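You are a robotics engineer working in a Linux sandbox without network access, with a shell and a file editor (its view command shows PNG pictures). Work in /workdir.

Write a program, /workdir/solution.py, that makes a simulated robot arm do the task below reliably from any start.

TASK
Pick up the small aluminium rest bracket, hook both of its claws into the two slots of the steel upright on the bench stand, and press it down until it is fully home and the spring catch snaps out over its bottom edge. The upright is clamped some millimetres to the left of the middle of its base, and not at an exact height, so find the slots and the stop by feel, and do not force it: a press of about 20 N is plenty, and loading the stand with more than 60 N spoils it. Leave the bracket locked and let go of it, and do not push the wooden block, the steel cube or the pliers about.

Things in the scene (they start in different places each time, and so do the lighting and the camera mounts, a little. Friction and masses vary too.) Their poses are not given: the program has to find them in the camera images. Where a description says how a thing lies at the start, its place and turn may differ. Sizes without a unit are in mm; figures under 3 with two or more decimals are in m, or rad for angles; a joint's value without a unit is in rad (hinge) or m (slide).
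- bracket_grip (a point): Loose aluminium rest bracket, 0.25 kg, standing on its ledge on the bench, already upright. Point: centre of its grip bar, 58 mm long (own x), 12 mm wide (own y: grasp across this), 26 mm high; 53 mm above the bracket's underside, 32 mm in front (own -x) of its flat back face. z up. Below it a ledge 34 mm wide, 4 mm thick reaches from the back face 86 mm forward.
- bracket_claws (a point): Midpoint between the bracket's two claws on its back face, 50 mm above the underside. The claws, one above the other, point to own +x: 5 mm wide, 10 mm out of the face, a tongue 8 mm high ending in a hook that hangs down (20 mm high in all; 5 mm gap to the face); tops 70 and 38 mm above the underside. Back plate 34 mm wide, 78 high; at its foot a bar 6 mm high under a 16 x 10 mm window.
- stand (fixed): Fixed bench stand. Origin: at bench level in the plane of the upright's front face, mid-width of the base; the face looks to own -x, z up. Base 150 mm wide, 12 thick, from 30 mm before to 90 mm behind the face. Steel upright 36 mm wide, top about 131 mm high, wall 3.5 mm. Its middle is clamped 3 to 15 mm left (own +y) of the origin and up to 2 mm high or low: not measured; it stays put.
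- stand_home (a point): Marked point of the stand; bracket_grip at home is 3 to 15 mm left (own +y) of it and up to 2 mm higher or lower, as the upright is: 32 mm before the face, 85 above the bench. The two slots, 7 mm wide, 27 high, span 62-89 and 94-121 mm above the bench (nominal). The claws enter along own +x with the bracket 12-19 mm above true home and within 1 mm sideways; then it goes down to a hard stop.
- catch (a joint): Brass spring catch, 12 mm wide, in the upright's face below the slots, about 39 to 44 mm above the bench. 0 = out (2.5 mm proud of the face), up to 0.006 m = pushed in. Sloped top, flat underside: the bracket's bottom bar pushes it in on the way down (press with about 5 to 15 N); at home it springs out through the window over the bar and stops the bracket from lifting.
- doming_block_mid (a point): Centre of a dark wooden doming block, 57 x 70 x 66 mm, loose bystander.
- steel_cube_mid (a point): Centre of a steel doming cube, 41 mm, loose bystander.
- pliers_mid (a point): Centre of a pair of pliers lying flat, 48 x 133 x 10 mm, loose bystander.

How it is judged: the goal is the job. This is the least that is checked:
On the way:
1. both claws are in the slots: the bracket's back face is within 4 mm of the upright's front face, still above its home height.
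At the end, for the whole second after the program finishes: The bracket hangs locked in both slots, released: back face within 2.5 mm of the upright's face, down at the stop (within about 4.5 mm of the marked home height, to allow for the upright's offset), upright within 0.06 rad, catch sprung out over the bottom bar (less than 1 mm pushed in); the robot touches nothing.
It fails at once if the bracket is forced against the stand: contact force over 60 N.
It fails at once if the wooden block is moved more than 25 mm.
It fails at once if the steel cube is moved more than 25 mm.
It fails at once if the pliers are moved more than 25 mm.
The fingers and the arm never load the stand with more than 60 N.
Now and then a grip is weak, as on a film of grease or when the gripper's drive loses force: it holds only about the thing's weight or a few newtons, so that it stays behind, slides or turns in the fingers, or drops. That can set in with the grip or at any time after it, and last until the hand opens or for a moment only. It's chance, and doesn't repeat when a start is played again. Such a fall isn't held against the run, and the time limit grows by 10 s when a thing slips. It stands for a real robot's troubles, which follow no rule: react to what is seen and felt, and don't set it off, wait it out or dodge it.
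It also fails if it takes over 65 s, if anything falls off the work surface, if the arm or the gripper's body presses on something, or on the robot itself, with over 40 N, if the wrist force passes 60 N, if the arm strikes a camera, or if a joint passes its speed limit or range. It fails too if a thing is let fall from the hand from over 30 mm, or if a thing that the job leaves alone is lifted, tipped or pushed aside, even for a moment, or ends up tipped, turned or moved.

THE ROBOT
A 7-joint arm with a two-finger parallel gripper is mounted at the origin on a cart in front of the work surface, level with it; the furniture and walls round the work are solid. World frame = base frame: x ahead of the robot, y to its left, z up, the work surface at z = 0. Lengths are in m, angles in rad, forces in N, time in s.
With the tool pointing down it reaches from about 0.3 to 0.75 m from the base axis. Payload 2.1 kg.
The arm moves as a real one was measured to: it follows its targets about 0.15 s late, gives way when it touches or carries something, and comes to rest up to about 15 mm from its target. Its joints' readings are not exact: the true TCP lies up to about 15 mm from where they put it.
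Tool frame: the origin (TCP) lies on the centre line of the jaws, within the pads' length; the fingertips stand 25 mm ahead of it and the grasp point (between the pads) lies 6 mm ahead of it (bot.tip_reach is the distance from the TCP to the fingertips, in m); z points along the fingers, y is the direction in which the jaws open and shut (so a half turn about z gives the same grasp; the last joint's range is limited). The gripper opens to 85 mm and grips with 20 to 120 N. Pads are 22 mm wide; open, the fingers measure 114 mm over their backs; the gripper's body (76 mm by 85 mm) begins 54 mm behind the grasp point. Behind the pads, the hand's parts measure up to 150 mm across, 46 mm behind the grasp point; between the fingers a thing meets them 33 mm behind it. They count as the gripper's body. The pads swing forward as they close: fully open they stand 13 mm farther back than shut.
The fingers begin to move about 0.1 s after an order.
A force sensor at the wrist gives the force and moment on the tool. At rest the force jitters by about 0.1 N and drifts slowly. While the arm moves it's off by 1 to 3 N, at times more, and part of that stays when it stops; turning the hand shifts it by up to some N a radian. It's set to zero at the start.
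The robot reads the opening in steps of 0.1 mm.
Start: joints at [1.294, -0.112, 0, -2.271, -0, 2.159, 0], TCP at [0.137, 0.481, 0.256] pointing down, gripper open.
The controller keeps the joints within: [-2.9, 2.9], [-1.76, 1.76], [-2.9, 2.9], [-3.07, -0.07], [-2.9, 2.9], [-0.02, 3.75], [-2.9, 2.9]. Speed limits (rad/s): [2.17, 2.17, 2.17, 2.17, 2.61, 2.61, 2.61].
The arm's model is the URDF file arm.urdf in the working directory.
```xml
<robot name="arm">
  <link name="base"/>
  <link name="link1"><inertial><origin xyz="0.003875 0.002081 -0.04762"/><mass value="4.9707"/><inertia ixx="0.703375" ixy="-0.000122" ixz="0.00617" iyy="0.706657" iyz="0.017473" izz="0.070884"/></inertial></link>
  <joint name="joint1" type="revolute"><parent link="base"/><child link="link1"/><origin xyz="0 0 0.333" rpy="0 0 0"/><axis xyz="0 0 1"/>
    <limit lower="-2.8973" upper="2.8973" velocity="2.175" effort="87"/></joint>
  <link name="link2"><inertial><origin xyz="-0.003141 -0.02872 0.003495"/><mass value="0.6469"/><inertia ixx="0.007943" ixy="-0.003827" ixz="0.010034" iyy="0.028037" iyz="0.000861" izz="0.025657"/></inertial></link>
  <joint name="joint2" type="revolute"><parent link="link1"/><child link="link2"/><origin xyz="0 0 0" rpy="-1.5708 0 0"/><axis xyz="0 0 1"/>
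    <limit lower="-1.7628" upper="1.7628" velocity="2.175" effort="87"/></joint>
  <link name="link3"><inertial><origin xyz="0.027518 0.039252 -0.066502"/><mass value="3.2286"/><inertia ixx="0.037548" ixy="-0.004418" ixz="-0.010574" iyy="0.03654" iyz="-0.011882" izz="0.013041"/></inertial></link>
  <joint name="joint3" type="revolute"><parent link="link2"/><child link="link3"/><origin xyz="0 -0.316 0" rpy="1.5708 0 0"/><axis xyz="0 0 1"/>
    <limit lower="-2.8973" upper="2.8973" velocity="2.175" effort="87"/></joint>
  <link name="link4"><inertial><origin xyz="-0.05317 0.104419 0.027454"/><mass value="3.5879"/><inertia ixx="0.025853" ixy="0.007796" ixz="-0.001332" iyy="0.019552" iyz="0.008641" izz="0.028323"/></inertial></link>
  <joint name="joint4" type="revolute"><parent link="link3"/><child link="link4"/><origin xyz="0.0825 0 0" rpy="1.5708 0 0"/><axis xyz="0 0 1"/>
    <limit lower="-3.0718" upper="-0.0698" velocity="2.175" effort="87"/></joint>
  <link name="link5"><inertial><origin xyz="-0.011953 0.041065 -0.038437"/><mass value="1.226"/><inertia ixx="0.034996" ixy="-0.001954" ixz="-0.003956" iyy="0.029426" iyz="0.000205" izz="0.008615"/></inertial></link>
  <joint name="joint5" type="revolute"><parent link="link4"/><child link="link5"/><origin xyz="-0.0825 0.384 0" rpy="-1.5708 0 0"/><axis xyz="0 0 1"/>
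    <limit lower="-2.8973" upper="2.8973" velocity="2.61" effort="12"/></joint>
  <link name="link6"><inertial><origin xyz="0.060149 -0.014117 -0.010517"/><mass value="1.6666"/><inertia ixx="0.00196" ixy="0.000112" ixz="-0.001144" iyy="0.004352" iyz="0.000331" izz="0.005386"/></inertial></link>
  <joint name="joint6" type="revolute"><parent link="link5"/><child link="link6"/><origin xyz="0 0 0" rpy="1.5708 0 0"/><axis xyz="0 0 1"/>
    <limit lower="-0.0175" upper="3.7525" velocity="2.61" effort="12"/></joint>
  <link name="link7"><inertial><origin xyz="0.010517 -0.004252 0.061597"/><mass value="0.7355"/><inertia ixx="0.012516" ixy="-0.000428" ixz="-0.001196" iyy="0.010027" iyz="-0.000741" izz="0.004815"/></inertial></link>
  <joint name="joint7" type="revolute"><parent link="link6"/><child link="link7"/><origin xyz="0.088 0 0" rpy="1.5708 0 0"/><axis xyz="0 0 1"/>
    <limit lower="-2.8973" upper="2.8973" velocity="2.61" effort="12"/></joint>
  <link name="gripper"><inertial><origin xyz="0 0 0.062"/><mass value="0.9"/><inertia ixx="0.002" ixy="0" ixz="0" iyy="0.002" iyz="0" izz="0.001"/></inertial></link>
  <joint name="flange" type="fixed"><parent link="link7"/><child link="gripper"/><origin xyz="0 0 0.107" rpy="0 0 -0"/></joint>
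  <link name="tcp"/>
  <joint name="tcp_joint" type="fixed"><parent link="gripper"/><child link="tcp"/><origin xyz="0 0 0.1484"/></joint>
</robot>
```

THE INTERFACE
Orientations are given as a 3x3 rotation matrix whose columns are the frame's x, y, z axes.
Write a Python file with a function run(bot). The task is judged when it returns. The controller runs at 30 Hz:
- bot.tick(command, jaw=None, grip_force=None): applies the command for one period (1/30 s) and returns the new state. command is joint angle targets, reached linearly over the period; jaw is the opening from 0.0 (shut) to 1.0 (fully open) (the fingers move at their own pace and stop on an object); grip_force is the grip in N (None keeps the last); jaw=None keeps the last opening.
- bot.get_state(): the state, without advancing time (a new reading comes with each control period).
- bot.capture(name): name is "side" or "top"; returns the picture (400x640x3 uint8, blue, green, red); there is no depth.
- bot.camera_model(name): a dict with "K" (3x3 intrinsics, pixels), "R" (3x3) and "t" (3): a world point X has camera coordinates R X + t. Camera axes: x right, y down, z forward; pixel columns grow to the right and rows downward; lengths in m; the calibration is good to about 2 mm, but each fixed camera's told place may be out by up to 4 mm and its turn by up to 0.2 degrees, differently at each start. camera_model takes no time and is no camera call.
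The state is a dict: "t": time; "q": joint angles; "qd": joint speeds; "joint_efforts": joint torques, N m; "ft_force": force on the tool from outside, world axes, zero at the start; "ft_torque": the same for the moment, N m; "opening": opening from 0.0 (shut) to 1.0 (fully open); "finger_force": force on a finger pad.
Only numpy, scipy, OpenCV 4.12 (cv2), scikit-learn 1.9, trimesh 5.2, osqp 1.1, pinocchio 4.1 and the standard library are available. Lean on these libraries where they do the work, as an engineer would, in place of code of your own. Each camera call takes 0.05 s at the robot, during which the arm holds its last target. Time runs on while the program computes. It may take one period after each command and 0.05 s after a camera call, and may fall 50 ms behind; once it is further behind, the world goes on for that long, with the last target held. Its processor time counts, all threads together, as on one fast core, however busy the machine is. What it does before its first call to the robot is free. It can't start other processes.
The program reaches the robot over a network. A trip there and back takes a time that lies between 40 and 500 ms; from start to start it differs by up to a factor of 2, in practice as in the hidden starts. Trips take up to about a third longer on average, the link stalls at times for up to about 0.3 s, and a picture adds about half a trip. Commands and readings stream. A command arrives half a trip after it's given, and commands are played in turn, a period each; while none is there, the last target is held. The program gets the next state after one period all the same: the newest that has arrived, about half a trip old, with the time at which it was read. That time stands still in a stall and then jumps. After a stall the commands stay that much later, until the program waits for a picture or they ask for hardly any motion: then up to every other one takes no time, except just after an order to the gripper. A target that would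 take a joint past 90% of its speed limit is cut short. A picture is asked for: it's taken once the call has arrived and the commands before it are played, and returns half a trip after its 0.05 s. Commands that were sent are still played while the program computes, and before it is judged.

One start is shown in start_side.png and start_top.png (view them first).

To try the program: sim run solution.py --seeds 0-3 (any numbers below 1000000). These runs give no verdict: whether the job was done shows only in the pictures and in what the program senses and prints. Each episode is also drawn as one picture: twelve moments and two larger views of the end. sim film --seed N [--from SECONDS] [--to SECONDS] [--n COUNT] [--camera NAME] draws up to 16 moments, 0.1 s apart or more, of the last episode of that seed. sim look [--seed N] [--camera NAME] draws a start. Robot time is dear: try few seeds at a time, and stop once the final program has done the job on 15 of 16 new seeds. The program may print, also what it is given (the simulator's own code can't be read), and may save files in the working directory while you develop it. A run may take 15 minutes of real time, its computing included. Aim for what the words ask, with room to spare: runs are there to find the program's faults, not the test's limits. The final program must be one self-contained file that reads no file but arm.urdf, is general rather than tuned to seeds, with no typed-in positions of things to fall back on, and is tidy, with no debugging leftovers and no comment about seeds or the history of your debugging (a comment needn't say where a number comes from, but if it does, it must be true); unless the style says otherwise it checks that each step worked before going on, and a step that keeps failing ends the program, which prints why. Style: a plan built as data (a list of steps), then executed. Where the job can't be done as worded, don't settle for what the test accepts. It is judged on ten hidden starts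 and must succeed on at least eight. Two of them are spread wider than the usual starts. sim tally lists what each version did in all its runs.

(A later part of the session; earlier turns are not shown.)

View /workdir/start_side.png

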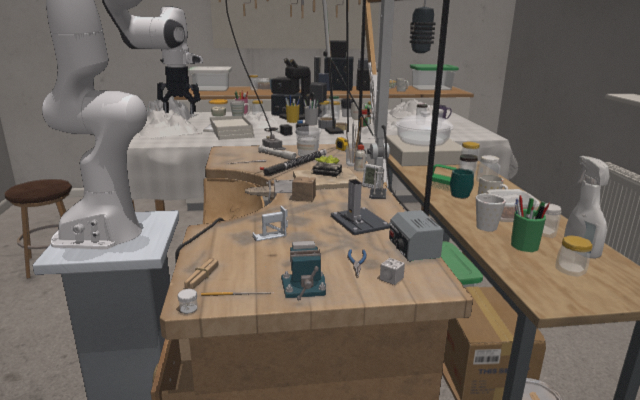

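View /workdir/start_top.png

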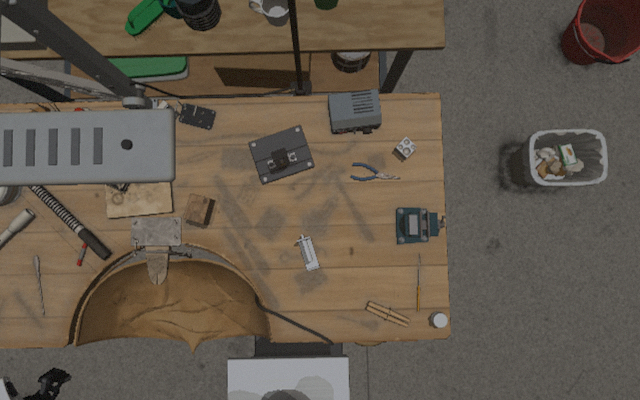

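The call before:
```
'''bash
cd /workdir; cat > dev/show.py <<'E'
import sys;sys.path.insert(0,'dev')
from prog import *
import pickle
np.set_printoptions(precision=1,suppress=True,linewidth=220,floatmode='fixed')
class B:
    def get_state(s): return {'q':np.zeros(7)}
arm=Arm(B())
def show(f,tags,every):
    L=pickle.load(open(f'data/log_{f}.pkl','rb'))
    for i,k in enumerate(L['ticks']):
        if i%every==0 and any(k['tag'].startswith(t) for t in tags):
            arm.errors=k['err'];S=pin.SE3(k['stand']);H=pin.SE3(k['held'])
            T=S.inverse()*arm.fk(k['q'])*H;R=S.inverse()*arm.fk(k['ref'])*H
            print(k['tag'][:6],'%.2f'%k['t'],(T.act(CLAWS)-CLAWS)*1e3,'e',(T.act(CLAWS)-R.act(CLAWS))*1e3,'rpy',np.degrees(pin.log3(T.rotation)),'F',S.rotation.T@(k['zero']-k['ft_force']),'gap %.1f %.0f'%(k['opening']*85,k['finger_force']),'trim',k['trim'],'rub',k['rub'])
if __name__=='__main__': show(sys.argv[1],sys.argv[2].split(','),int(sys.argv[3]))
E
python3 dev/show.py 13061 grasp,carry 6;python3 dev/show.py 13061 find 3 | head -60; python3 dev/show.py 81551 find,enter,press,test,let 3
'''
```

find_s 12.93 [-6.4 23.3 48.1] e [-0.0  1.8 -2.0] rpy [ 0.2 -0.0  0.1] F [6.3 0.3 1.2] gap 10.0 103 trim [ 0.5 -0.4  0.5  0.7  0.4 -0.0 -0.1] rub [-1.0 -1.0  1.0  0.4 -1.0 -1.0  1.0]
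find_s 13.03 [-6.4 23.2 48.1] e [-0.0  2.0 -2.4] rpy [ 0.2 -0.0  0.1] F [ 6.3 -0.1  1.1] gap 10.0 103 trim [ 0.3 -0.6  0.4  0.7  0.4 -0.0 -0.1] rub [-1.0 -1.0  1.0 -1.0 -1.0 -1.0  0.7]
find_s 13.12 [-6.4 23.2 48.1] e [ 0.0  2.6 -2.4] rpy [ 0.2 -0.0  0.1] F [ 6.6 -0.6  1.2] gap 10.0 102 trim [ 0.1 -0.8  0.2  0.7  0.4 -0.0 -0.1] rub [-1.0 -1.0  1.0 -1.0 -1.0 -1.0 -0.7]
find_s 13.22 [-6.3 23.0 48.2] e [ 0.0  3.1 -2.3] rpy [ 0.2 -0.0  0.1] F [ 6.8 -1.0  1.0] gap 10.0 102 trim [-0.1 -1.0  0.0  0.7  0.3 -0.0 -0.1] rub [-1.0 -1.0  1.0 -1.0 -1.0 -1.0 -1.0]
find_s 13.32 [-6.3 22.4 48.6] e [ 0.0  3.2 -1.9] rpy [ 0.2 -0.0  0.1] F [ 6.7 -1.1  0.9] gap 10.0 102 trim [-0.4 -1.2 -0.2  0.7  0.3 -0.1 -0.1] rub [-1.0 -1.0  1.0 -1.0 -1.0 -1.0 -1.0]
find_s 13.43 [-6.4 21.2 49.2] e [ 0.0  2.7 -1.4] rpy [ 0.1 -0.0  0.1] F [ 7.0 -1.5  0.4] gap 10.0 103 trim [-0.7 -1.3 -0.4  0.7  0.3 -0.1 -0.1] rub [-1.0 -1.0  1.0 -1.0 -1.0 -1.0 -1.0]
find_s 13.53 [-6.4 19.8 49.8] e [-0.0  2.0 -0.7] rpy [ 0.1 -0.0  0.1] F [ 7.1 -1.5  0.7] gap 10.0 102 trim [-0.9 -1.4 -0.6  0.7  0.3 -0.1 -0.1] rub [-1.0 -1.0  1.0 -1.0 -1.0 -1.0 -1.0]
find_s 13.62 [-6.4 18.4 50.3] e [-0.0  1.3 -0.2] rpy [0.1 0.0 0.1] F [ 6.9 -1.2  0.6] gap 10.0 102 trim [-1.0 -1.4 -0.7  0.7  0.2 -0.1 -0.1] rub [-1.0 -1.0  1.0 -1.0 -1.0 -1.0 -1.0]
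find_s 13.72 [-6.5 17.2 50.7] e [-0.1  0.8  0.1] rpy [0.1 0.0 0.0] F [ 6.6 -1.2  0.4] gap 10.0 102 trim [-1.0 -1.4 -0.8  0.6  0.2 -0.1 -0.1] rub [-1.0 -1.0  1.0 -1.0 -1.0 -0.5 -1.0]
find_s 13.82 [-6.5 16.2 50.9] e [-0.0  0.5  0.4] rpy [0.1 0.0 0.0] F [ 6.2 -1.1  0.3] gap 10.0 102 trim [-1.0 -1.4 -0.8  0.6  0.2 -0.1 -0.1] rub [-1.0 -1.0  1.0 -1.0 -1.0  1.0 -1.0]
find_s 13.93 [-6.5 15.4 51.0] e [-0.1  0.4  0.5] rpy [0.1 0.1 0.0] F [ 5.8 -1.1  0.0] gap 10.0 102 trim [-1.0 -1.4 -0.8  0.5  0.2 -0.1 -0.1] rub [-1.0 -1.0  1.0 -1.0 -1.0  1.0 -1.0]
find_s 14.03 [-6.5 14.5 51.1] e [-0.0  0.2  0.6] rpy [ 0.1  0.1 -0.0] F [ 5.9 -1.1  0.0] gap 10.0 102 trim [-1.0 -1.4 -0.8  0.5  0.1 -0.1 -0.1] rub [-1.0 -1.0  1.0 -1.0 -1.0  1.0 -1.0]
find_s 14.12 [-6.5 13.7 51.2] e [-0.0  0.1  0.7] rpy [ 0.1  0.1 -0.0] F [ 5.7 -1.3 -0.1] gap 10.0 102 trim [-1.0 -1.3 -0.8  0.4  0.1 -0.1 -0.1] rub [-1.0 -1.0  1.0 -1.0 -1.0  1.0 -1.0]
find_s 14.22 [-6.5 12.9 51.2] e [0.0 0.0 0.7] rpy [ 0.1  0.1 -0.0] F [ 5.5 -1.4 -0.0] gap 10.0 102 trim [-1.0 -1.3 -0.8  0.3  0.1 -0.1 -0.1] rub [-1.0 -1.0  1.0 -1.0 -1.0  1.0 -1.0]
find_s 14.32 [-6.5 12.1 51.1] e [ 0.1 -0.0  0.6] rpy [ 0.1  0.1 -0.0] F [ 5.5 -1.3 -0.0] gap 10.0 102 trim [-1.0 -1.2 -0.8  0.3  0.1 -0.1 -0.1] rub [-1.0 -1.0  1.0 -1.0 -1.0  1.0 -1.0]
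find_s 14.43 [-6.5 11.4 51.1] e [ 0.1 -0.1  0.6] rpy [ 0.1  0.1 -0.0] F [ 5.5 -1.1  0.0] gap 10.0 102 trim [-1.0 -1.2 -0.8  0.2  0.1 -0.1 -0.1] rub [-1.0 -1.0  1.0 -1.0 -1.0  1.0 -1.0]
find_s 14.53 [-6.4 10.6 51.0] e [ 0.1 -0.2  0.5] rpy [ 0.1  0.0 -0.0] F [ 5.3 -1.2 -0.3] gap 10.0 102 trim [-1.0 -1.1 -0.8  0.2  0.0 -0.1 -0.1] rub [-1.0 -1.0  1.0 -1.0 -1.0  1.0 -1.0]
find_s 14.62 [-6.2  9.6 50.9] e [ 0.2 -0.4  0.4] rpy [ 0.1  0.0 -0.1] F [ 5.3 -0.8 -0.1] gap 10.0 103 trim [-1.0 -1.1 -0.8  0.1  0.0 -0.1 -0.1] rub [-1.0 -0.4  1.0 -1.0 -1.0  1.0 -1.0]
< truncated lines 83-97 >
... rpy [-0.0 -0.1  0.2] F [ 1.1 -0.1  0.4] gap 10.6 98 trim [ 0.2  0.4  0.6  0.1 -0.0 -0.4 -0.1] rub [-1.0  1.0 -1.0  1.0  1.0 -0.2  1.0]
find_s 10.21 [-14.2   2.1  50.6] e [3.7 0.1 3.1] rpy [-0.1 -0.4  0.2] F [-0.4  0.2 -0.7] gap 10.6 98 trim [ 0.2  0.6  0.5  0.0 -0.0 -0.4 -0.1] rub [-0.9  1.0 -1.0  1.0  1.0 -1.0  1.0]
find_s 10.31 [-11.5   1.8  51.2] e [ 3.9 -0.2  3.7] rpy [-0.1 -0.5  0.2] F [-0.4  0.4 -0.1] gap 10.6 98 trim [ 0.2  0.8  0.5 -0.0  0.0 -0.5 -0.0] rub [ 0.0  1.0 -1.0  1.0  1.0 -1.0  1.0]
find_s 10.41 [-9.1  1.6 50.9] e [ 3.2 -0.4  3.4] rpy [-0.1 -0.7  0.2] F [ 0.3 -1.3  0.0] gap 10.6 98 trim [ 0.2  1.1  0.6 -0.1  0.0 -0.6 -0.0] rub [ 1.0  1.0 -1.0  1.0  1.0 -1.0  1.0]
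find_s 10.51 [-6.0  1.9 50.2] e [ 3.9 -0.1  2.7] rpy [-0.1 -0.8  0.2] F [-0.2  0.6  0.3] gap 10.6 98 trim [ 0.3  1.4  0.6 -0.2  0.0 -0.7 -0.0] rub [ 1.0  1.0 -1.0  1.0  0.8 -1.0  1.0]
find_s 10.60 [-2.5  2.1 49.8] e [4.6 0.1 2.3] rpy [-0.1 -0.9  0.2] F [-0.4  0.1  0.1] gap 10.6 98 trim [ 0.3  1.4  0.6 -0.1  0.0 -0.8  0.0] rub [ 1.0  1.0 -1.0  1.0  0.4 -1.0  1.0]
find_s 10.71 [-0.5  2.3 48.6] e [3.0 0.3 1.1] rpy [-0.1 -0.8  0.1] F [ 4.1  0.0 -1.1] gap 10.6 98 trim [ 0.3  1.4  0.6 -0.1  0.0 -0.8  0.0] rub [ 1.0  1.0 -1.0  1.0 -0.0 -1.0  1.0]
enter 10.81 [-0.0  2.3 47.6] e [0.8 0.3 0.1] rpy [-0.0 -0.4 -0.0] F [ 6.7 -0.5 -1.0] gap 10.6 98 trim [ 0.3  1.4  0.6  0.0  0.0 -0.8  0.0] rub [ 1.0  1.0 -1.0  1.0 -0.5 -1.0  1.0]
press 11.05 [ 0.6  2.2 47.3] e [ 0.9 -0.1 -0.2] rpy [ 0.1  0.3 -0.2] F [10.6 -0.1 -1.5] gap 10.6 98 trim [ 0.3  1.4  0.6  0.0  0.0 -0.8  0.0] rub [ 1.0  1.0 -1.0 -0.5 -0.9  1.0 -1.0]
press 11.15 [-0.3  2.3 46.8] e [-0.9  0.0 -0.5] rpy [ 0.1  0.5 -0.2] F [ 1.2  0.3 -0.3] gap 10.6 98 trim [ 0.3  1.4  0.6 -0.0  0.0 -0.8  0.0] rub [ 1.0 -0.5 -1.0 -1.0 -1.0  1.0 -1.0]
press 11.25 [ 0.0  2.5 44.4] e [-0.5  0.2 -2.9] rpy [ 0.1  0.4 -0.2] F [ 3.8 -0.0 -1.8] gap 10.6 98 trim [ 0.3  1.4  0.6 -0.1  0.0 -0.8 -0.0] rub [ 1.0 -1.0 -1.0 -1.0 -1.0  1.0 -1.0]
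press 11.35 [-0.2  2.6 42.3] e [-0.2  0.2 -3.3] rpy [ 0.1  0.5 -0.2] F [ 4.3 -0.0 -2.6] gap 10.6 99 trim [ 0.3  1.4  0.6 -0.2 -0.0 -0.7 -0.0] rub [ 1.0 -1.0 -1.0 -1.0 -1.0  1.0 -1.0]
press 11.45 [-0.2  2.7 42.0] e [-0.1  0.1 -0.5] rpy [ 0.1  0.4 -0.2] F [ 3.6  0.3 -3.7] gap 10.6 99 trim [ 0.3  1.4  0.6 -0.3 -0.0 -0.7 -0.0] rub [ 1.0 -1.0 -1.0 -1.0 -1.0  1.0 -1.0]
press 11.55 [-0.6  3.0 40.6] e [-0.5  0.3 -1.6] rpy [ 0.1  0.3 -0.2] F [ 4.3  0.4 -6.4] gap 10.6 99 trim [ 0.3  1.4  0.6 -0.3 -0.0 -0.6 -0.0] rub [ 1.0 -0.9 -1.0 -1.0 -1.0  1.0 -1.0]
press 11.65 [-1.6  3.3 38.4] e [-1.2  0.4 -2.7] rpy [ 0.1  0.4 -0.1] F [ 1.9  0.3 -1.0] gap 10.6 98 trim [ 0.3  1.4  0.6 -0.4 -0.0 -0.6 -0.1] rub [ 1.0  0.1 -1.0 -1.0 -1.0  1.0 -1.0]
press 11.75 [-1.4  3.6 34.5] e [-0.4  0.5 -5.2] rpy [ 0.0  0.3 -0.1] F [ 2.9  1.0 -1.2] gap 10.6 98 trim [ 0.3  1.4  0.6 -0.4 -0.0 -0.5 -0.1] rub [ 1.0  1.0 -1.0 -1.0 -1.0  1.0 -1.0]
press 11.85 [ 0.0  3.6 33.1] e [ 1.6  0.1 -2.8] rpy [ 0.0 -0.0 -0.1] F [  8.9  -0.2 -10.9] gap 10.6 100 trim [ 0.3  1.4  0.6 -0.5 -0.0 -0.5 -0.1] rub [ 1.0  1.0 -1.0  0.5 -1.0  1.0 -1.0]
press 11.95 [-0.1  3.6 33.0] e [-0.0  0.1  0.1] rpy [ 0.0 -0.0 -0.1] F [  8.5  -0.2 -12.0] gap 10.6 100 trim [ 0.3  1.4  0.6 -0.5 -0.0 -0.5 -0.1] rub [ 1.0  1.0 -1.0  1.0 -1.0  1.0 -1.0]
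press 12.05 [-0.2  3.6 32.6] e [-0.2  0.0 -0.4] rpy [ 0.0  0.0 -0.1] F [ 11.5  -0.3 -21.3] gap 10.6 101 trim [ 0.3  1.4  0.6 -0.5 -0.0 -0.5 -0.1] rub [ 1.0  1.0 -1.0  0.8 -1.0  1.0 -1.0]
press 12.15 [-0.5  3.7 32.3] e [-0.3  0.1 -0.4] rpy [ 0.0  0.1 -0.1] F [ 12.0  -0.3 -27.1] gap 10.6 102 trim [ 0.3  1.4  0.6 -0.5 -0.1 -0.5 -0.1] rub [ 1.0  1.0 -1.0 -1.0 -1.0  1.0 -1.0]
press 12.25 [-0.6  3.7 32.1] e [-0.3  0.0 -0.3] rpy [ 0.0  0.1 -0.1] F [ 11.1  -0.1 -27.2] gap 10.6 102 trim [ 0.3  1.4  0.6 -0.5 -0.1 -0.5 -0.1] rub [ 1.0  1.0 -1.0 -1.0 -1.0  1.0 -1.0]
press 12.35 [-0.7  3.6 32.1] e [-0.1  0.0 -0.1] rpy [ 0.0  0.1 -0.1] F [ 10.4   0.1 -28.4] gap 10.6 102 trim [ 0.3  1.4  0.6 -0.5 -0.1 -0.5 -0.1] rub [ 1.0  1.0 -1.0 -1.0 -1.0  1.0 -1.0]
test_l 12.45 [-0.9  3.7 31.9] e [-0.2  0.0 -0.2] rpy [ 0.0  0.1 -0.1] F [  9.7   0.2 -29.7] gap 10.6 103 trim [ 0.3  1.4  0.6 -0.5 -0.1 -0.5 -0.1] rub [ 1.0 -1.0 -1.0 -1.0 -1.0  1.0 -1.0]
test_l 12.55 [-1.0  3.7 31.8] e [-0.2 -0.0 -0.2] rpy [ 0.0  0.1 -0.1] F [  8.8   0.2 -30.6] gap 10.6 103 trim [ 0.3  1.4  0.6 -0.5 -0.1 -0.5 -0.1] rub [ 1.0 -1.0 -1.0 -1.0 -1.0  1.0 -1.0]
test_l 12.65 [-1.2  3.7 31.7] e [-0.2 -0.0 -0.1] rpy [ 0.0  0.1 -0.1] F [  6.7   0.2 -30.1] gap 10.6 103 trim [ 0.3  1.4  0.6 -0.5 -0.1 -0.5 -0.1] rub [ 1.0 -1.0 -1.0 -1.0 -1.0  1.0 -1.0]
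test_l 12.75 [-1.4  3.7 31.5] e [-0.2 -0.0 -0.2] rpy [ 0.0  0.1 -0.1] F [  5.6   0.4 -30.7] gap 10.6 103 trim [ 0.3  1.4  0.6 -0.6 -0.1 -0.5 -0.1] rub [ 1.0 -1.0 -1.0 -1.0 -1.0  1.0 -1.0]
test_l 12.85 [-1.5  3.7 31.5] e [-0.3  0.0 -0.2] rpy [ 0.0  0.2 -0.1] F [  3.3   0.2 -30.3] gap 10.6 103 trim [ 0.4  1.4  0.6 -0.6 -0.1 -0.5 -0.1] rub [ 1.0 -1.0 -1.0 -1.0 -1.0  1.0 -1.0]
test_l 12.95 [-1.7  3.7 31.4] e [-0.2  0.0 -0.1] rpy [ 0.0  0.2 -0.1] F [  1.9   0.2 -30.1] gap 10.6 103 trim [ 0.4  1.4  0.6 -0.6 -0.1 -0.4 -0.1] rub [ 1.0 -1.0 -1.0 -1.0 -1.0  1.0 -1.0]
test_l 13.05 [-1.7  3.7 31.4] e [-0.1  0.0 -0.0] rpy [ 0.0  0.2 -0.1] F [  1.7   0.3 -29.6] gap 10.6 103 trim [ 0.4  1.4  0.6 -0.6 -0.1 -0.4 -0.1] rub [ 1.0 -1.0 -1.0 -1.0 -1.0  1.0 -1.0]
test_l 13.15 [-1.7  3.7 31.4] e [-0.0 -0.0  0.0] rpy [ 0.0  0.2 -0.1] F [  1.3   0.3 -28.6] gap 10.6 103 trim [ 0.4  1.4  0.6 -0.7 -0.1 -0.4 -0.1] rub [ 1.0 -1.0 -1.0 -1.0 -1.0  1.0 -1.0]
test_l 13.25 [-1.7  3.7 31.4] e [ 0.0 -0.0  0.0] rpy [ 0.0  0.2 -0.1] F [  0.8   0.3 -27.8] gap 10.6 102 trim [ 0.4  1.4  0.6 -0.7 -0.1 -0.4 -0.1] rub [ 1.0 -1.0 -1.0 -1.0 -1.0  1.0 -1.0]
test_l 13.35 [-1.6  3.7 31.5] e [ 0.0 -0.0  0.1] rpy [ 0.0  0.2 -0.1] F [  0.7   0.3 -26.7] gap 10.6 102 trim [ 0.4  1.4  0.6 -0.7 -0.1 -0.4 -0.2] rub [ 1.0 -1.0 -1.0 -1.0 -1.0  1.0 -1.0]
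test_l 13.45 [-1.6  3.7 31.6] e [ 0.1 -0.0  0.1] rpy [ 0.0  0.2 -0.1] F [  1.0   0.4 -25.6] gap 10.6 102 trim [ 0.4  1.4  0.6 -0.7 -0.1 -0.3 -0.2] rub [ 1.0 -1.0 -1.0 -1.0 -1.0  1.0 -1.0]
test_l 13.55 [-1.5  3.7 31.6] e [ 0.1 -0.0  0.1] rpy [ 0.0  0.1 -0.0] F [  1.0   0.2 -24.3] gap 10.6 102 trim [ 0.4  1.4  0.6 -0.7 -0.1 -0.3 -0.2] rub [ 1.0 -1.0 -1.0 -1.0 -1.0  1.0 -1.0]
test_l 13.65 [-1.4  3.6 31.8] e [ 0.1 -0.0  0.1] rpy [ 0.0  0.1 -0.0] F [  1.1   0.1 -22.7] gap 10.6 102 trim [ 0.4  1.4  0.6 -0.7 -0.1 -0.3 -0.2] rub [ 1.0 -1.0 -1.0 -1.0 -1.0  1.0 -1.0]
test_l 13.75 [-1.4  3.7 31.8] e [0.1 0.0 0.1] rpy [ 0.0  0.1 -0.0] F [  1.3   0.1 -21.3] gap 10.6 102 trim [ 0.4  1.4  0.6 -0.7 -0.1 -0.3 -0.2] rub [ 1.0 -1.0 -1.0 -1.0 -1.0  1.0 -1.0]
test_l 13.85 [-1.3  3.6 32.0] e [0.1 0.0 0.2] rpy [ 0.0  0.1 -0.0] F [  1.4   0.0 -19.2] gap 10.6 101 trim [ 0.4  1.4  0.6 -0.7 -0.1 -0.3 -0.2] rub [ 1.0 -1.0 -1.0 -1.0 -1.0  1.0 -1.0]
test_l 13.95 [-1.2  3.6 32.1] e [ 0.1 -0.0  0.1] rpy [0.0 0.1 0.0] F [  1.6  -0.0 -17.6] gap 10.6 101 trim [ 0.4  1.4  0.6 -0.7 -0.1 -0.3 -0.2] rub [ 1.0 -1.0 -1.0 -1.0 -1.0  1.0 -0.6]
test_l 14.05 [-1.1  3.6 32.2] e [ 0.1 -0.0  0.2] rpy [0.0 0.0 0.0] F [  1.5  -0.0 -15.4] gap 10.6 101 trim [ 0.4  1.4  0.6 -0.7 -0.1 -0.3 -0.2] rub [ 1.0 -1.0 -1.0 -1.0 -1.0  1.0  0.0]
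test_l 14.15 [-1.0  3.6 32.4] e [ 0.1 -0.0  0.2] rpy [0.0 0.0 0.0] F [  1.6  -0.1 -13.5] gap 10.6 100 trim [ 0.4  1.4  0.6 -0.7 -0.1 -0.3 -0.2] rub [ 1.0 -1.0 -1.0 -1.0 -1.0  0.6  0.5]
test_l 14.25 [-0.9  3.6 32.5] e [ 0.1 -0.0  0.2] rpy [-0.0  0.0  0.0] F [  1.3  -0.1 -11.1] gap 10.6 100 trim [ 0.4  1.4  0.6 -0.7 -0.1 -0.3 -0.2] rub [ 1.0 -1.0 -1.0 -1.0 -0.8 -0.7  1.0]
test_l 14.35 [-0.9  3.5 32.6] e [ 0.1 -0.0  0.2] rpy [-0.0 -0.0  0.0] F [ 0.4 -0.1 -8.3] gap 10.6 100 trim [ 0.4  1.4  0.6 -0.7 -0.1 -0.3 -0.2] rub [ 1.0 -1.0 -1.0 -0.4 -0.6 -1.0  1.0]
test_l 14.45 [-0.8  3.6 32.8] e [0.1 0.0 0.2] rpy [-0.0 -0.0  0.0] F [ 0.1 -0.2 -5.4] gap 10.6 99 trim [ 0.4  1.4  0.6 -0.7 -0.1 -0.3 -0.2] rub [ 1.0 -1.0 -1.0  1.0 -0.3 -1.0  1.0]
test_l 14.55 [-0.6  3.5 33.1] e [ 0.2 -0.0  0.4] rpy [-0.0 -0.0  0.0] F [ 0.5 -0.2 -2.1] gap 10.6 99 trim [ 0.4  1.4  0.6 -0.7 -0.1 -0.3 -0.2] rub [ 1.0 -1.0 -1.0  1.0 -0.1 -1.0  1.0]
test_l 14.65 [-0.2  3.5 33.5] e [ 0.5 -0.0  0.5] rpy [-0.0 -0.1  0.0] F [ 1.7 -0.0  0.1] gap 10.6 98 trim [ 0.4  1.4  0.6 -0.7 -0.1 -0.3 -0.2] rub [ 1.0 -1.0 -1.0  1.0  0.2 -1.0  1.0]
test_l 14.75 [ 0.0  3.4 34.0] e [ 0.4 -0.0  0.6] rpy [-0.0 -0.1  0.0] F [3.3 0.0 1.2] gap 10.6 98 trim [ 0.4  1.4  0.6 -0.7 -0.1 -0.3 -0.2] rub [ 1.0 -1.0 -1.0  1.0  0.5 -1.0  1.0]
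test_l 14.85 [ 0.1  3.4 34.8] e [ 0.2 -0.1  1.1] rpy [-0.0 -0.2  0.0] F [ 1.8 -0.1  6.3] gap 10.6 97 trim [ 0.4  1.4  0.6 -0.7 -0.1 -0.3 -0.1] rub [ 0.9 -1.0 -1.0  1.0  0.8 -1.0  1.0]
test_l 14.94 [ 0.2  3.4 34.9] e [0.1 0.0 0.1] rpy [-0.0 -0.2  0.0] F [ 1.8 -0.1  7.5] gap 10.6 97 trim [ 0.4  1.4  0.6 -0.6 -0.1 -0.3 -0.1] rub [ 0.9 -0.7 -1.0  1.0  1.0 -1.0  1.0]
test_l 15.05 [ 0.3  3.4 35.0] e [ 0.2 -0.0  0.2] rpy [-0.0 -0.2  0.0] F [ 1.9 -0.2  9.1] gap 10.6 97 trim [ 0.4  1.4  0.6 -0.6 -0.1 -0.3 -0.1] rub [ 1.0 -0.4 -1.0  1.0  1.0 -1.0  1.0]
test_l 15.14 [ 0.3  3.4 35.0] e [-0.0 -0.0  0.0] rpy [-0.0 -0.2  0.0] F [ 1.7 -0.0  9.3] gap 10.6 97 trim [ 0.4  1.4  0.6 -0.6 -0.1 -0.4 -0.1] rub [ 1.0  1.0 -1.0  1.0  1.0 -1.0  1.0]
test_l 15.25 [ 0.2  3.4 34.8] e [-0.1  0.0 -0.2] rpy [-0.0 -0.2  0.0] F [ 3.2 -0.2  5.4] gap 10.6 98 trim [ 0.4  1.4  0.6 -0.5 -0.1 -0.4 -0.1] rub [ 1.0  1.0 -0.9  1.0  1.0 -1.0  1.0]
test_l 15.35 [ 0.3  3.4 34.9] e [ 0.0  0.0 -0.0] rpy [-0.0 -0.2  0.0] F [ 2.9 -0.1  6.4] gap 10.6 98 trim [ 0.4  1.4  0.6 -0.5 -0.1 -0.4 -0.1] rub [ 1.0  1.0 -0.9  1.0  1.0 -1.0  1.0]
test_l 15.45 [ 0.1  3.4 34.6] e [-0.2  0.0 -0.2] rpy [-0.0 -0.1  0.0] F [ 3.1 -0.0  3.1] gap 10.6 98 trim [ 0.4  1.4  0.6 -0.5 -0.1 -0.4 -0.1] rub [ 1.0  1.0 -0.9  1.0  1.0 -1.0  1.0]
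test_l 15.55 [ 0.0  3.4 34.5] e [-0.1 -0.0 -0.1] rpy [-0.0 -0.1  0.0] F [ 2.9 -0.0  2.4] gap 10.6 98 trim [ 0.4  1.4  0.6 -0.5 -0.1 -0.4 -0.1] rub [ 1.0  1.0 -0.9  1.0  1.0 -1.0  1.0]
test_l 15.65 [-0.1  3.5 34.2] e [-0.2  0.0 -0.4] rpy [-0.0 -0.1  0.0] F [ 3.0 -0.1  0.0] gap 10.6 99 trim [ 0.4  1.4  0.6 -0.5 -0.1 -0.4 -0.1] rub [ 1.0  1.0 -0.9  1.0  1.0 -1.0  1.0]
test_l 15.75 [-0.2  3.5 33.9] e [-0.1 -0.0 -0.4] rpy [-0.0 -0.0  0.0] F [ 2.2 -0.4 -0.2] gap 10.6 99 trim [ 0.4  1.4  0.6 -0.4 -0.1 -0.4 -0.1] rub [ 1.0  1.0 -0.9  1.0  1.0 -1.0  1.0]
test_l 15.85 [-0.3  3.5 33.1] e [-0.1  0.0 -0.9] rpy [-0.0  0.0  0.0] F [ 3.2 -0.2 -3.7] gap 10.6 99 trim [ 0.4  1.4  0.6 -0.4 -0.1 -0.4 -0.1] rub [ 1.0  1.0 -0.9  1.0  1.0 -0.4  1.0]
test_l 15.95 [-0.3  3.5 33.1] e [ 0.0  0.0 -0.1] rpy [-0.0  0.1  0.0] F [ 3.3 -0.1 -5.1] gap 10.6 99 trim [ 0.4  1.4  0.6 -0.5 -0.1 -0.4 -0.1] rub [ 1.0  1.0 -0.9  1.0  1.0  1.0  1.0]
test_l 16.05 [-0.4  3.5 32.9] e [-0.1  0.0 -0.2] rpy [0.0 0.1 0.0] F [ 4.8 -0.3 -9.6] gap 10.6 100 trim [ 0.4  1.4  0.6 -0.5 -0.1 -0.4 -0.1] rub [ 1.0  1.0 -0.9  0.6  1.0  1.0  1.0]
test_l 16.15 [-0.4  3.5 32.8] e [-0.0  0.0 -0.1] rpy [0.0 0.1 0.0] F [  5.0  -0.4 -10.6] gap 10.6 100 trim [ 0.4  1.4  0.6 -0.5 -0.1 -0.4 -0.1] rub [ 1.0  1.0 -0.9 -0.9  1.0  1.0  1.0]
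test_l 16.25 [-0.4  3.5 32.8] e [-0.0  0.0 -0.0] rpy [0.0 0.1 0.0] F [  4.9  -0.3 -11.1] gap 10.6 100 trim [ 0.4  1.4  0.6 -0.5 -0.1 -0.4 -0.1] rub [ 0.9 -1.0 -0.9 -1.0  1.0  1.0  1.0]
test_l 16.35 [-0.5  3.5 32.8] e [-0.1 -0.0 -0.0] rpy [0.0 0.1 0.0] F [  3.5  -0.2 -10.0] gap 10.6 100 trim [ 0.4  1.4  0.6 -0.5 -0.1 -0.4 -0.1] rub [ 0.8 -1.0 -0.9 -1.0  1.0  1.0  1.0]
test_l 16.45 [-0.6  3.5 32.8] e [-0.2  0.0  0.0] rpy [0.0 0.1 0.0] F [ 0.8  0.2 -7.9] gap 10.6 100 trim [ 0.4  1.4  0.6 -0.5 -0.1 -0.4 -0.1] rub [ 0.7 -1.0 -0.8 -1.0  1.0  1.0  1.0]
test_l 16.55 [-0.6  3.5 32.8] e [0.0 0.0 0.1] rpy [0.0 0.1 0.0] F [ 0.1  0.2 -5.5] gap 10.6 100 trim [ 0.4  1.4  0.6 -0.5 -0.1 -0.4 -0.1] rub [ 0.6 -1.0 -0.8 -1.0  1.0  1.0  1.0]
test_l 16.65 [-0.6  3.5 32.9] e [0.1 0.0 0.2] rpy [0.0 0.1 0.0] F [-0.2  0.3 -4.5] gap 10.6 99 trim [ 0.4  1.4  0.6 -0.6 -0.1 -0.4 -0.1] rub [ 0.6 -1.0 -0.8 -1.0  1.0  1.0  1.0]
let_go 16.75 [-0.6  3.5 33.0] e [0.0 0.0 0.0] rpy [0.0 0.1 0.0] F [-0.2  0.2 -3.4] gap 10.6 99 trim [ 0.3  1.4  0.6 -0.6 -0.1 -0.4 -0.1] rub [ 0.5 -1.0 -0.8 -1.0  1.0  1.0  1.0]
let_go 16.85 [-0.6  3.5 33.0] e [0.0 0.0 0.1] rpy [0.0 0.1 0.0] F [-0.1  0.2 -3.2] gap 10.6 99 trim [ 0.3  1.4  0.6 -0.6 -0.1 -0.3 -0.1] rub [ 0.4 -1.0 -0.8 -1.0  1.0  1.0  1.0]
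let_go 16.95 [-1.2  3.6 32.3] e [-0.6  0.1 -0.6] rpy [0.0 0.1 0.0] F [ 0.0 -0.1 -2.8] gap 20.2 0 trim [ 0.3  1.4  0.5 -0.6 -0.1 -0.3 -0.1] rub [ 0.4 -1.0 -0.8 -1.0  1.0  1.0  1.0]
let_go 17.05 [-1.8  3.7 31.6] e [-1.2  0.1 -1.3] rpy [0.0 0.2 0.0] F [ 0.0 -0.0 -2.5] gap 35.1 0 trim [ 0.3  1.3  0.5 -0.5 -0.1 -0.3 -0.1] rub [ 0.3 -1.0 -0.8 -0.0  1.0  1.0  1.0]
let_go 17.15 [-1.8  3.7 31.5] e [-1.2  0.1 -1.4] rpy [0.0 0.2 0.0] F [-0.2 -0.1 -2.4] gap 43.9 0 trim [ 0.3  1.2  0.5 -0.4 -0.1 -0.3 -0.1] rub [ 0.3 -1.0 -0.8  1.0  1.0  1.0  1.0]
let_go 17.25 [-1.6  3.6 31.6] e [-1.0  0.1 -1.3] rpy [0.0 0.1 0.0] F [-0.1 -0.1 -2.4] gap 44.0 0 trim [ 0.3  1.1  0.5 -0.3 -0.1 -0.3 -0.1] rub [ 0.2 -1.0 -0.8  1.0  1.0  0.2  1.0]
let_go 17.49 [-1.3  3.6 31.9] e [-0.7  0.1 -1.1] rpy [0.0 0.1 0.0] F [-0.2 -0.0 -2.5] gap 44.0 0 trim [ 0.3  1.0  0.5 -0.3 -0.1 -0.2 -0.1] rub [ 0.1 -1.0 -0.8  1.0  1.0 -1.0  1.0]
let_go 17.59 [-1.2  3.6 31.9] e [-0.5  0.1 -1.4] rpy [0.0 0.1 0.0] F [-0.0 -0.2 -2.4] gap 44.0 0 trim [ 0.3  1.0  0.5 -0.2 -0.1 -0.2 -0.1] rub [-0.3 -1.0 -0.8 -1.0  1.0 -1.0  0.7]
let_go 17.69 [-0.6  3.5 33.4] e [ 1.1  0.0 -4.6] rpy [-0.0 -0.1  0.0] F [-0.4 -0.6 -1.4] gap 44.0 0 trim [ 0.3  1.0  0.5 -0.2 -0.1 -0.2 -0.1] rub [-1.0 -1.0 -0.8 -1.0  1.0 -1.0 -0.4]
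let_go 17.79 [-0.2  3.5 41.1] e [ 3.8 -0.0 -8.0] rpy [-0.0 -0.2  0.0] F [-0.6  0.1 -0.6] gap 44.0 0 trim [ 0.3  0.9  0.5 -0.2 -0.1 -0.2 -0.1] rub [-1.0 -1.0 -0.8 -1.0  1.0 -1.0 -1.0]
let_go 17.89 [-2.0  3.7 56.3] e [ 5.5  0.1 -8.8] rpy [-0.0 -0.3  0.0] F [-1.7 -0.7 -2.5] gap 44.0 0 trim [ 0.3  0.9  0.5 -0.2 -0.1 -0.2 -0.1] rub [-1.0 -1.0 -0.8 -1.0  1.0 -1.0 -1.0]
let_go 17.99 [-5.5  3.8 75.1] e [ 5.5  0.3 -6.6] rpy [-0.1 -0.3  0.1] F [-0.4 -0.1 -2.9] gap 44.0 0 trim [ 0.3  0.8  0.5 -0.2 -0.1 -0.2 -0.1] rub [-1.0 -1.0 -0.8 -1.0  1.0 -1.0 -1.0]
let_go 18.09 [-9.7  3.9 91.5] e [ 4.2  0.3 -3.3] rpy [-0.1 -0.3  0.1] F [-0.8  0.7 -3.6] gap 44.0 0 trim [ 0.3  0.6  0.5 -0.1 -0.1 -0.3 -0.1] rub [-1.0 -1.0 -0.8 -1.0  1.0 -1.0 -1.0]
let_go 18.19 [-12.9   3.9 100.8] e [ 2.4  0.4 -0.8] rpy [-0.0 -0.2  0.1] F [-0.4 -0.1 -4.2] gap 44.0 0 trim [ 0.2  0.4  0.5 -0.1 -0.1 -0.3 -0.1] rub [-1.0 -1.0 -0.7 -1.0  1.0 -1.0 -1.0]
let_go 18.29 [-14.3   4.0 102.5] e [ 1.3  0.5 -0.5] rpy [-0.0 -0.1  0.1] F [-0.4 -0.1 -2.7] gap 44.0 0 trim [ 0.2  0.4  0.4 -0.2 -0.0 -0.3 -0.1] rub [-1.0 -1.0 -0.7 -1.0  1.0 -1.0 -1.0]
let_go 18.39 [-15.4   4.1 101.4] e [ 0.2  0.6 -1.6] rpy [-0.0  0.0  0.1] F [-0.1  0.0 -2.2] gap 44.0 0 trim [ 0.1  0.3  0.4 -0.1 -0.0 -0.3 -0.1] rub [-1.0 -1.0 -0.7 -1.0  1.0 -1.0 -1.0]
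```

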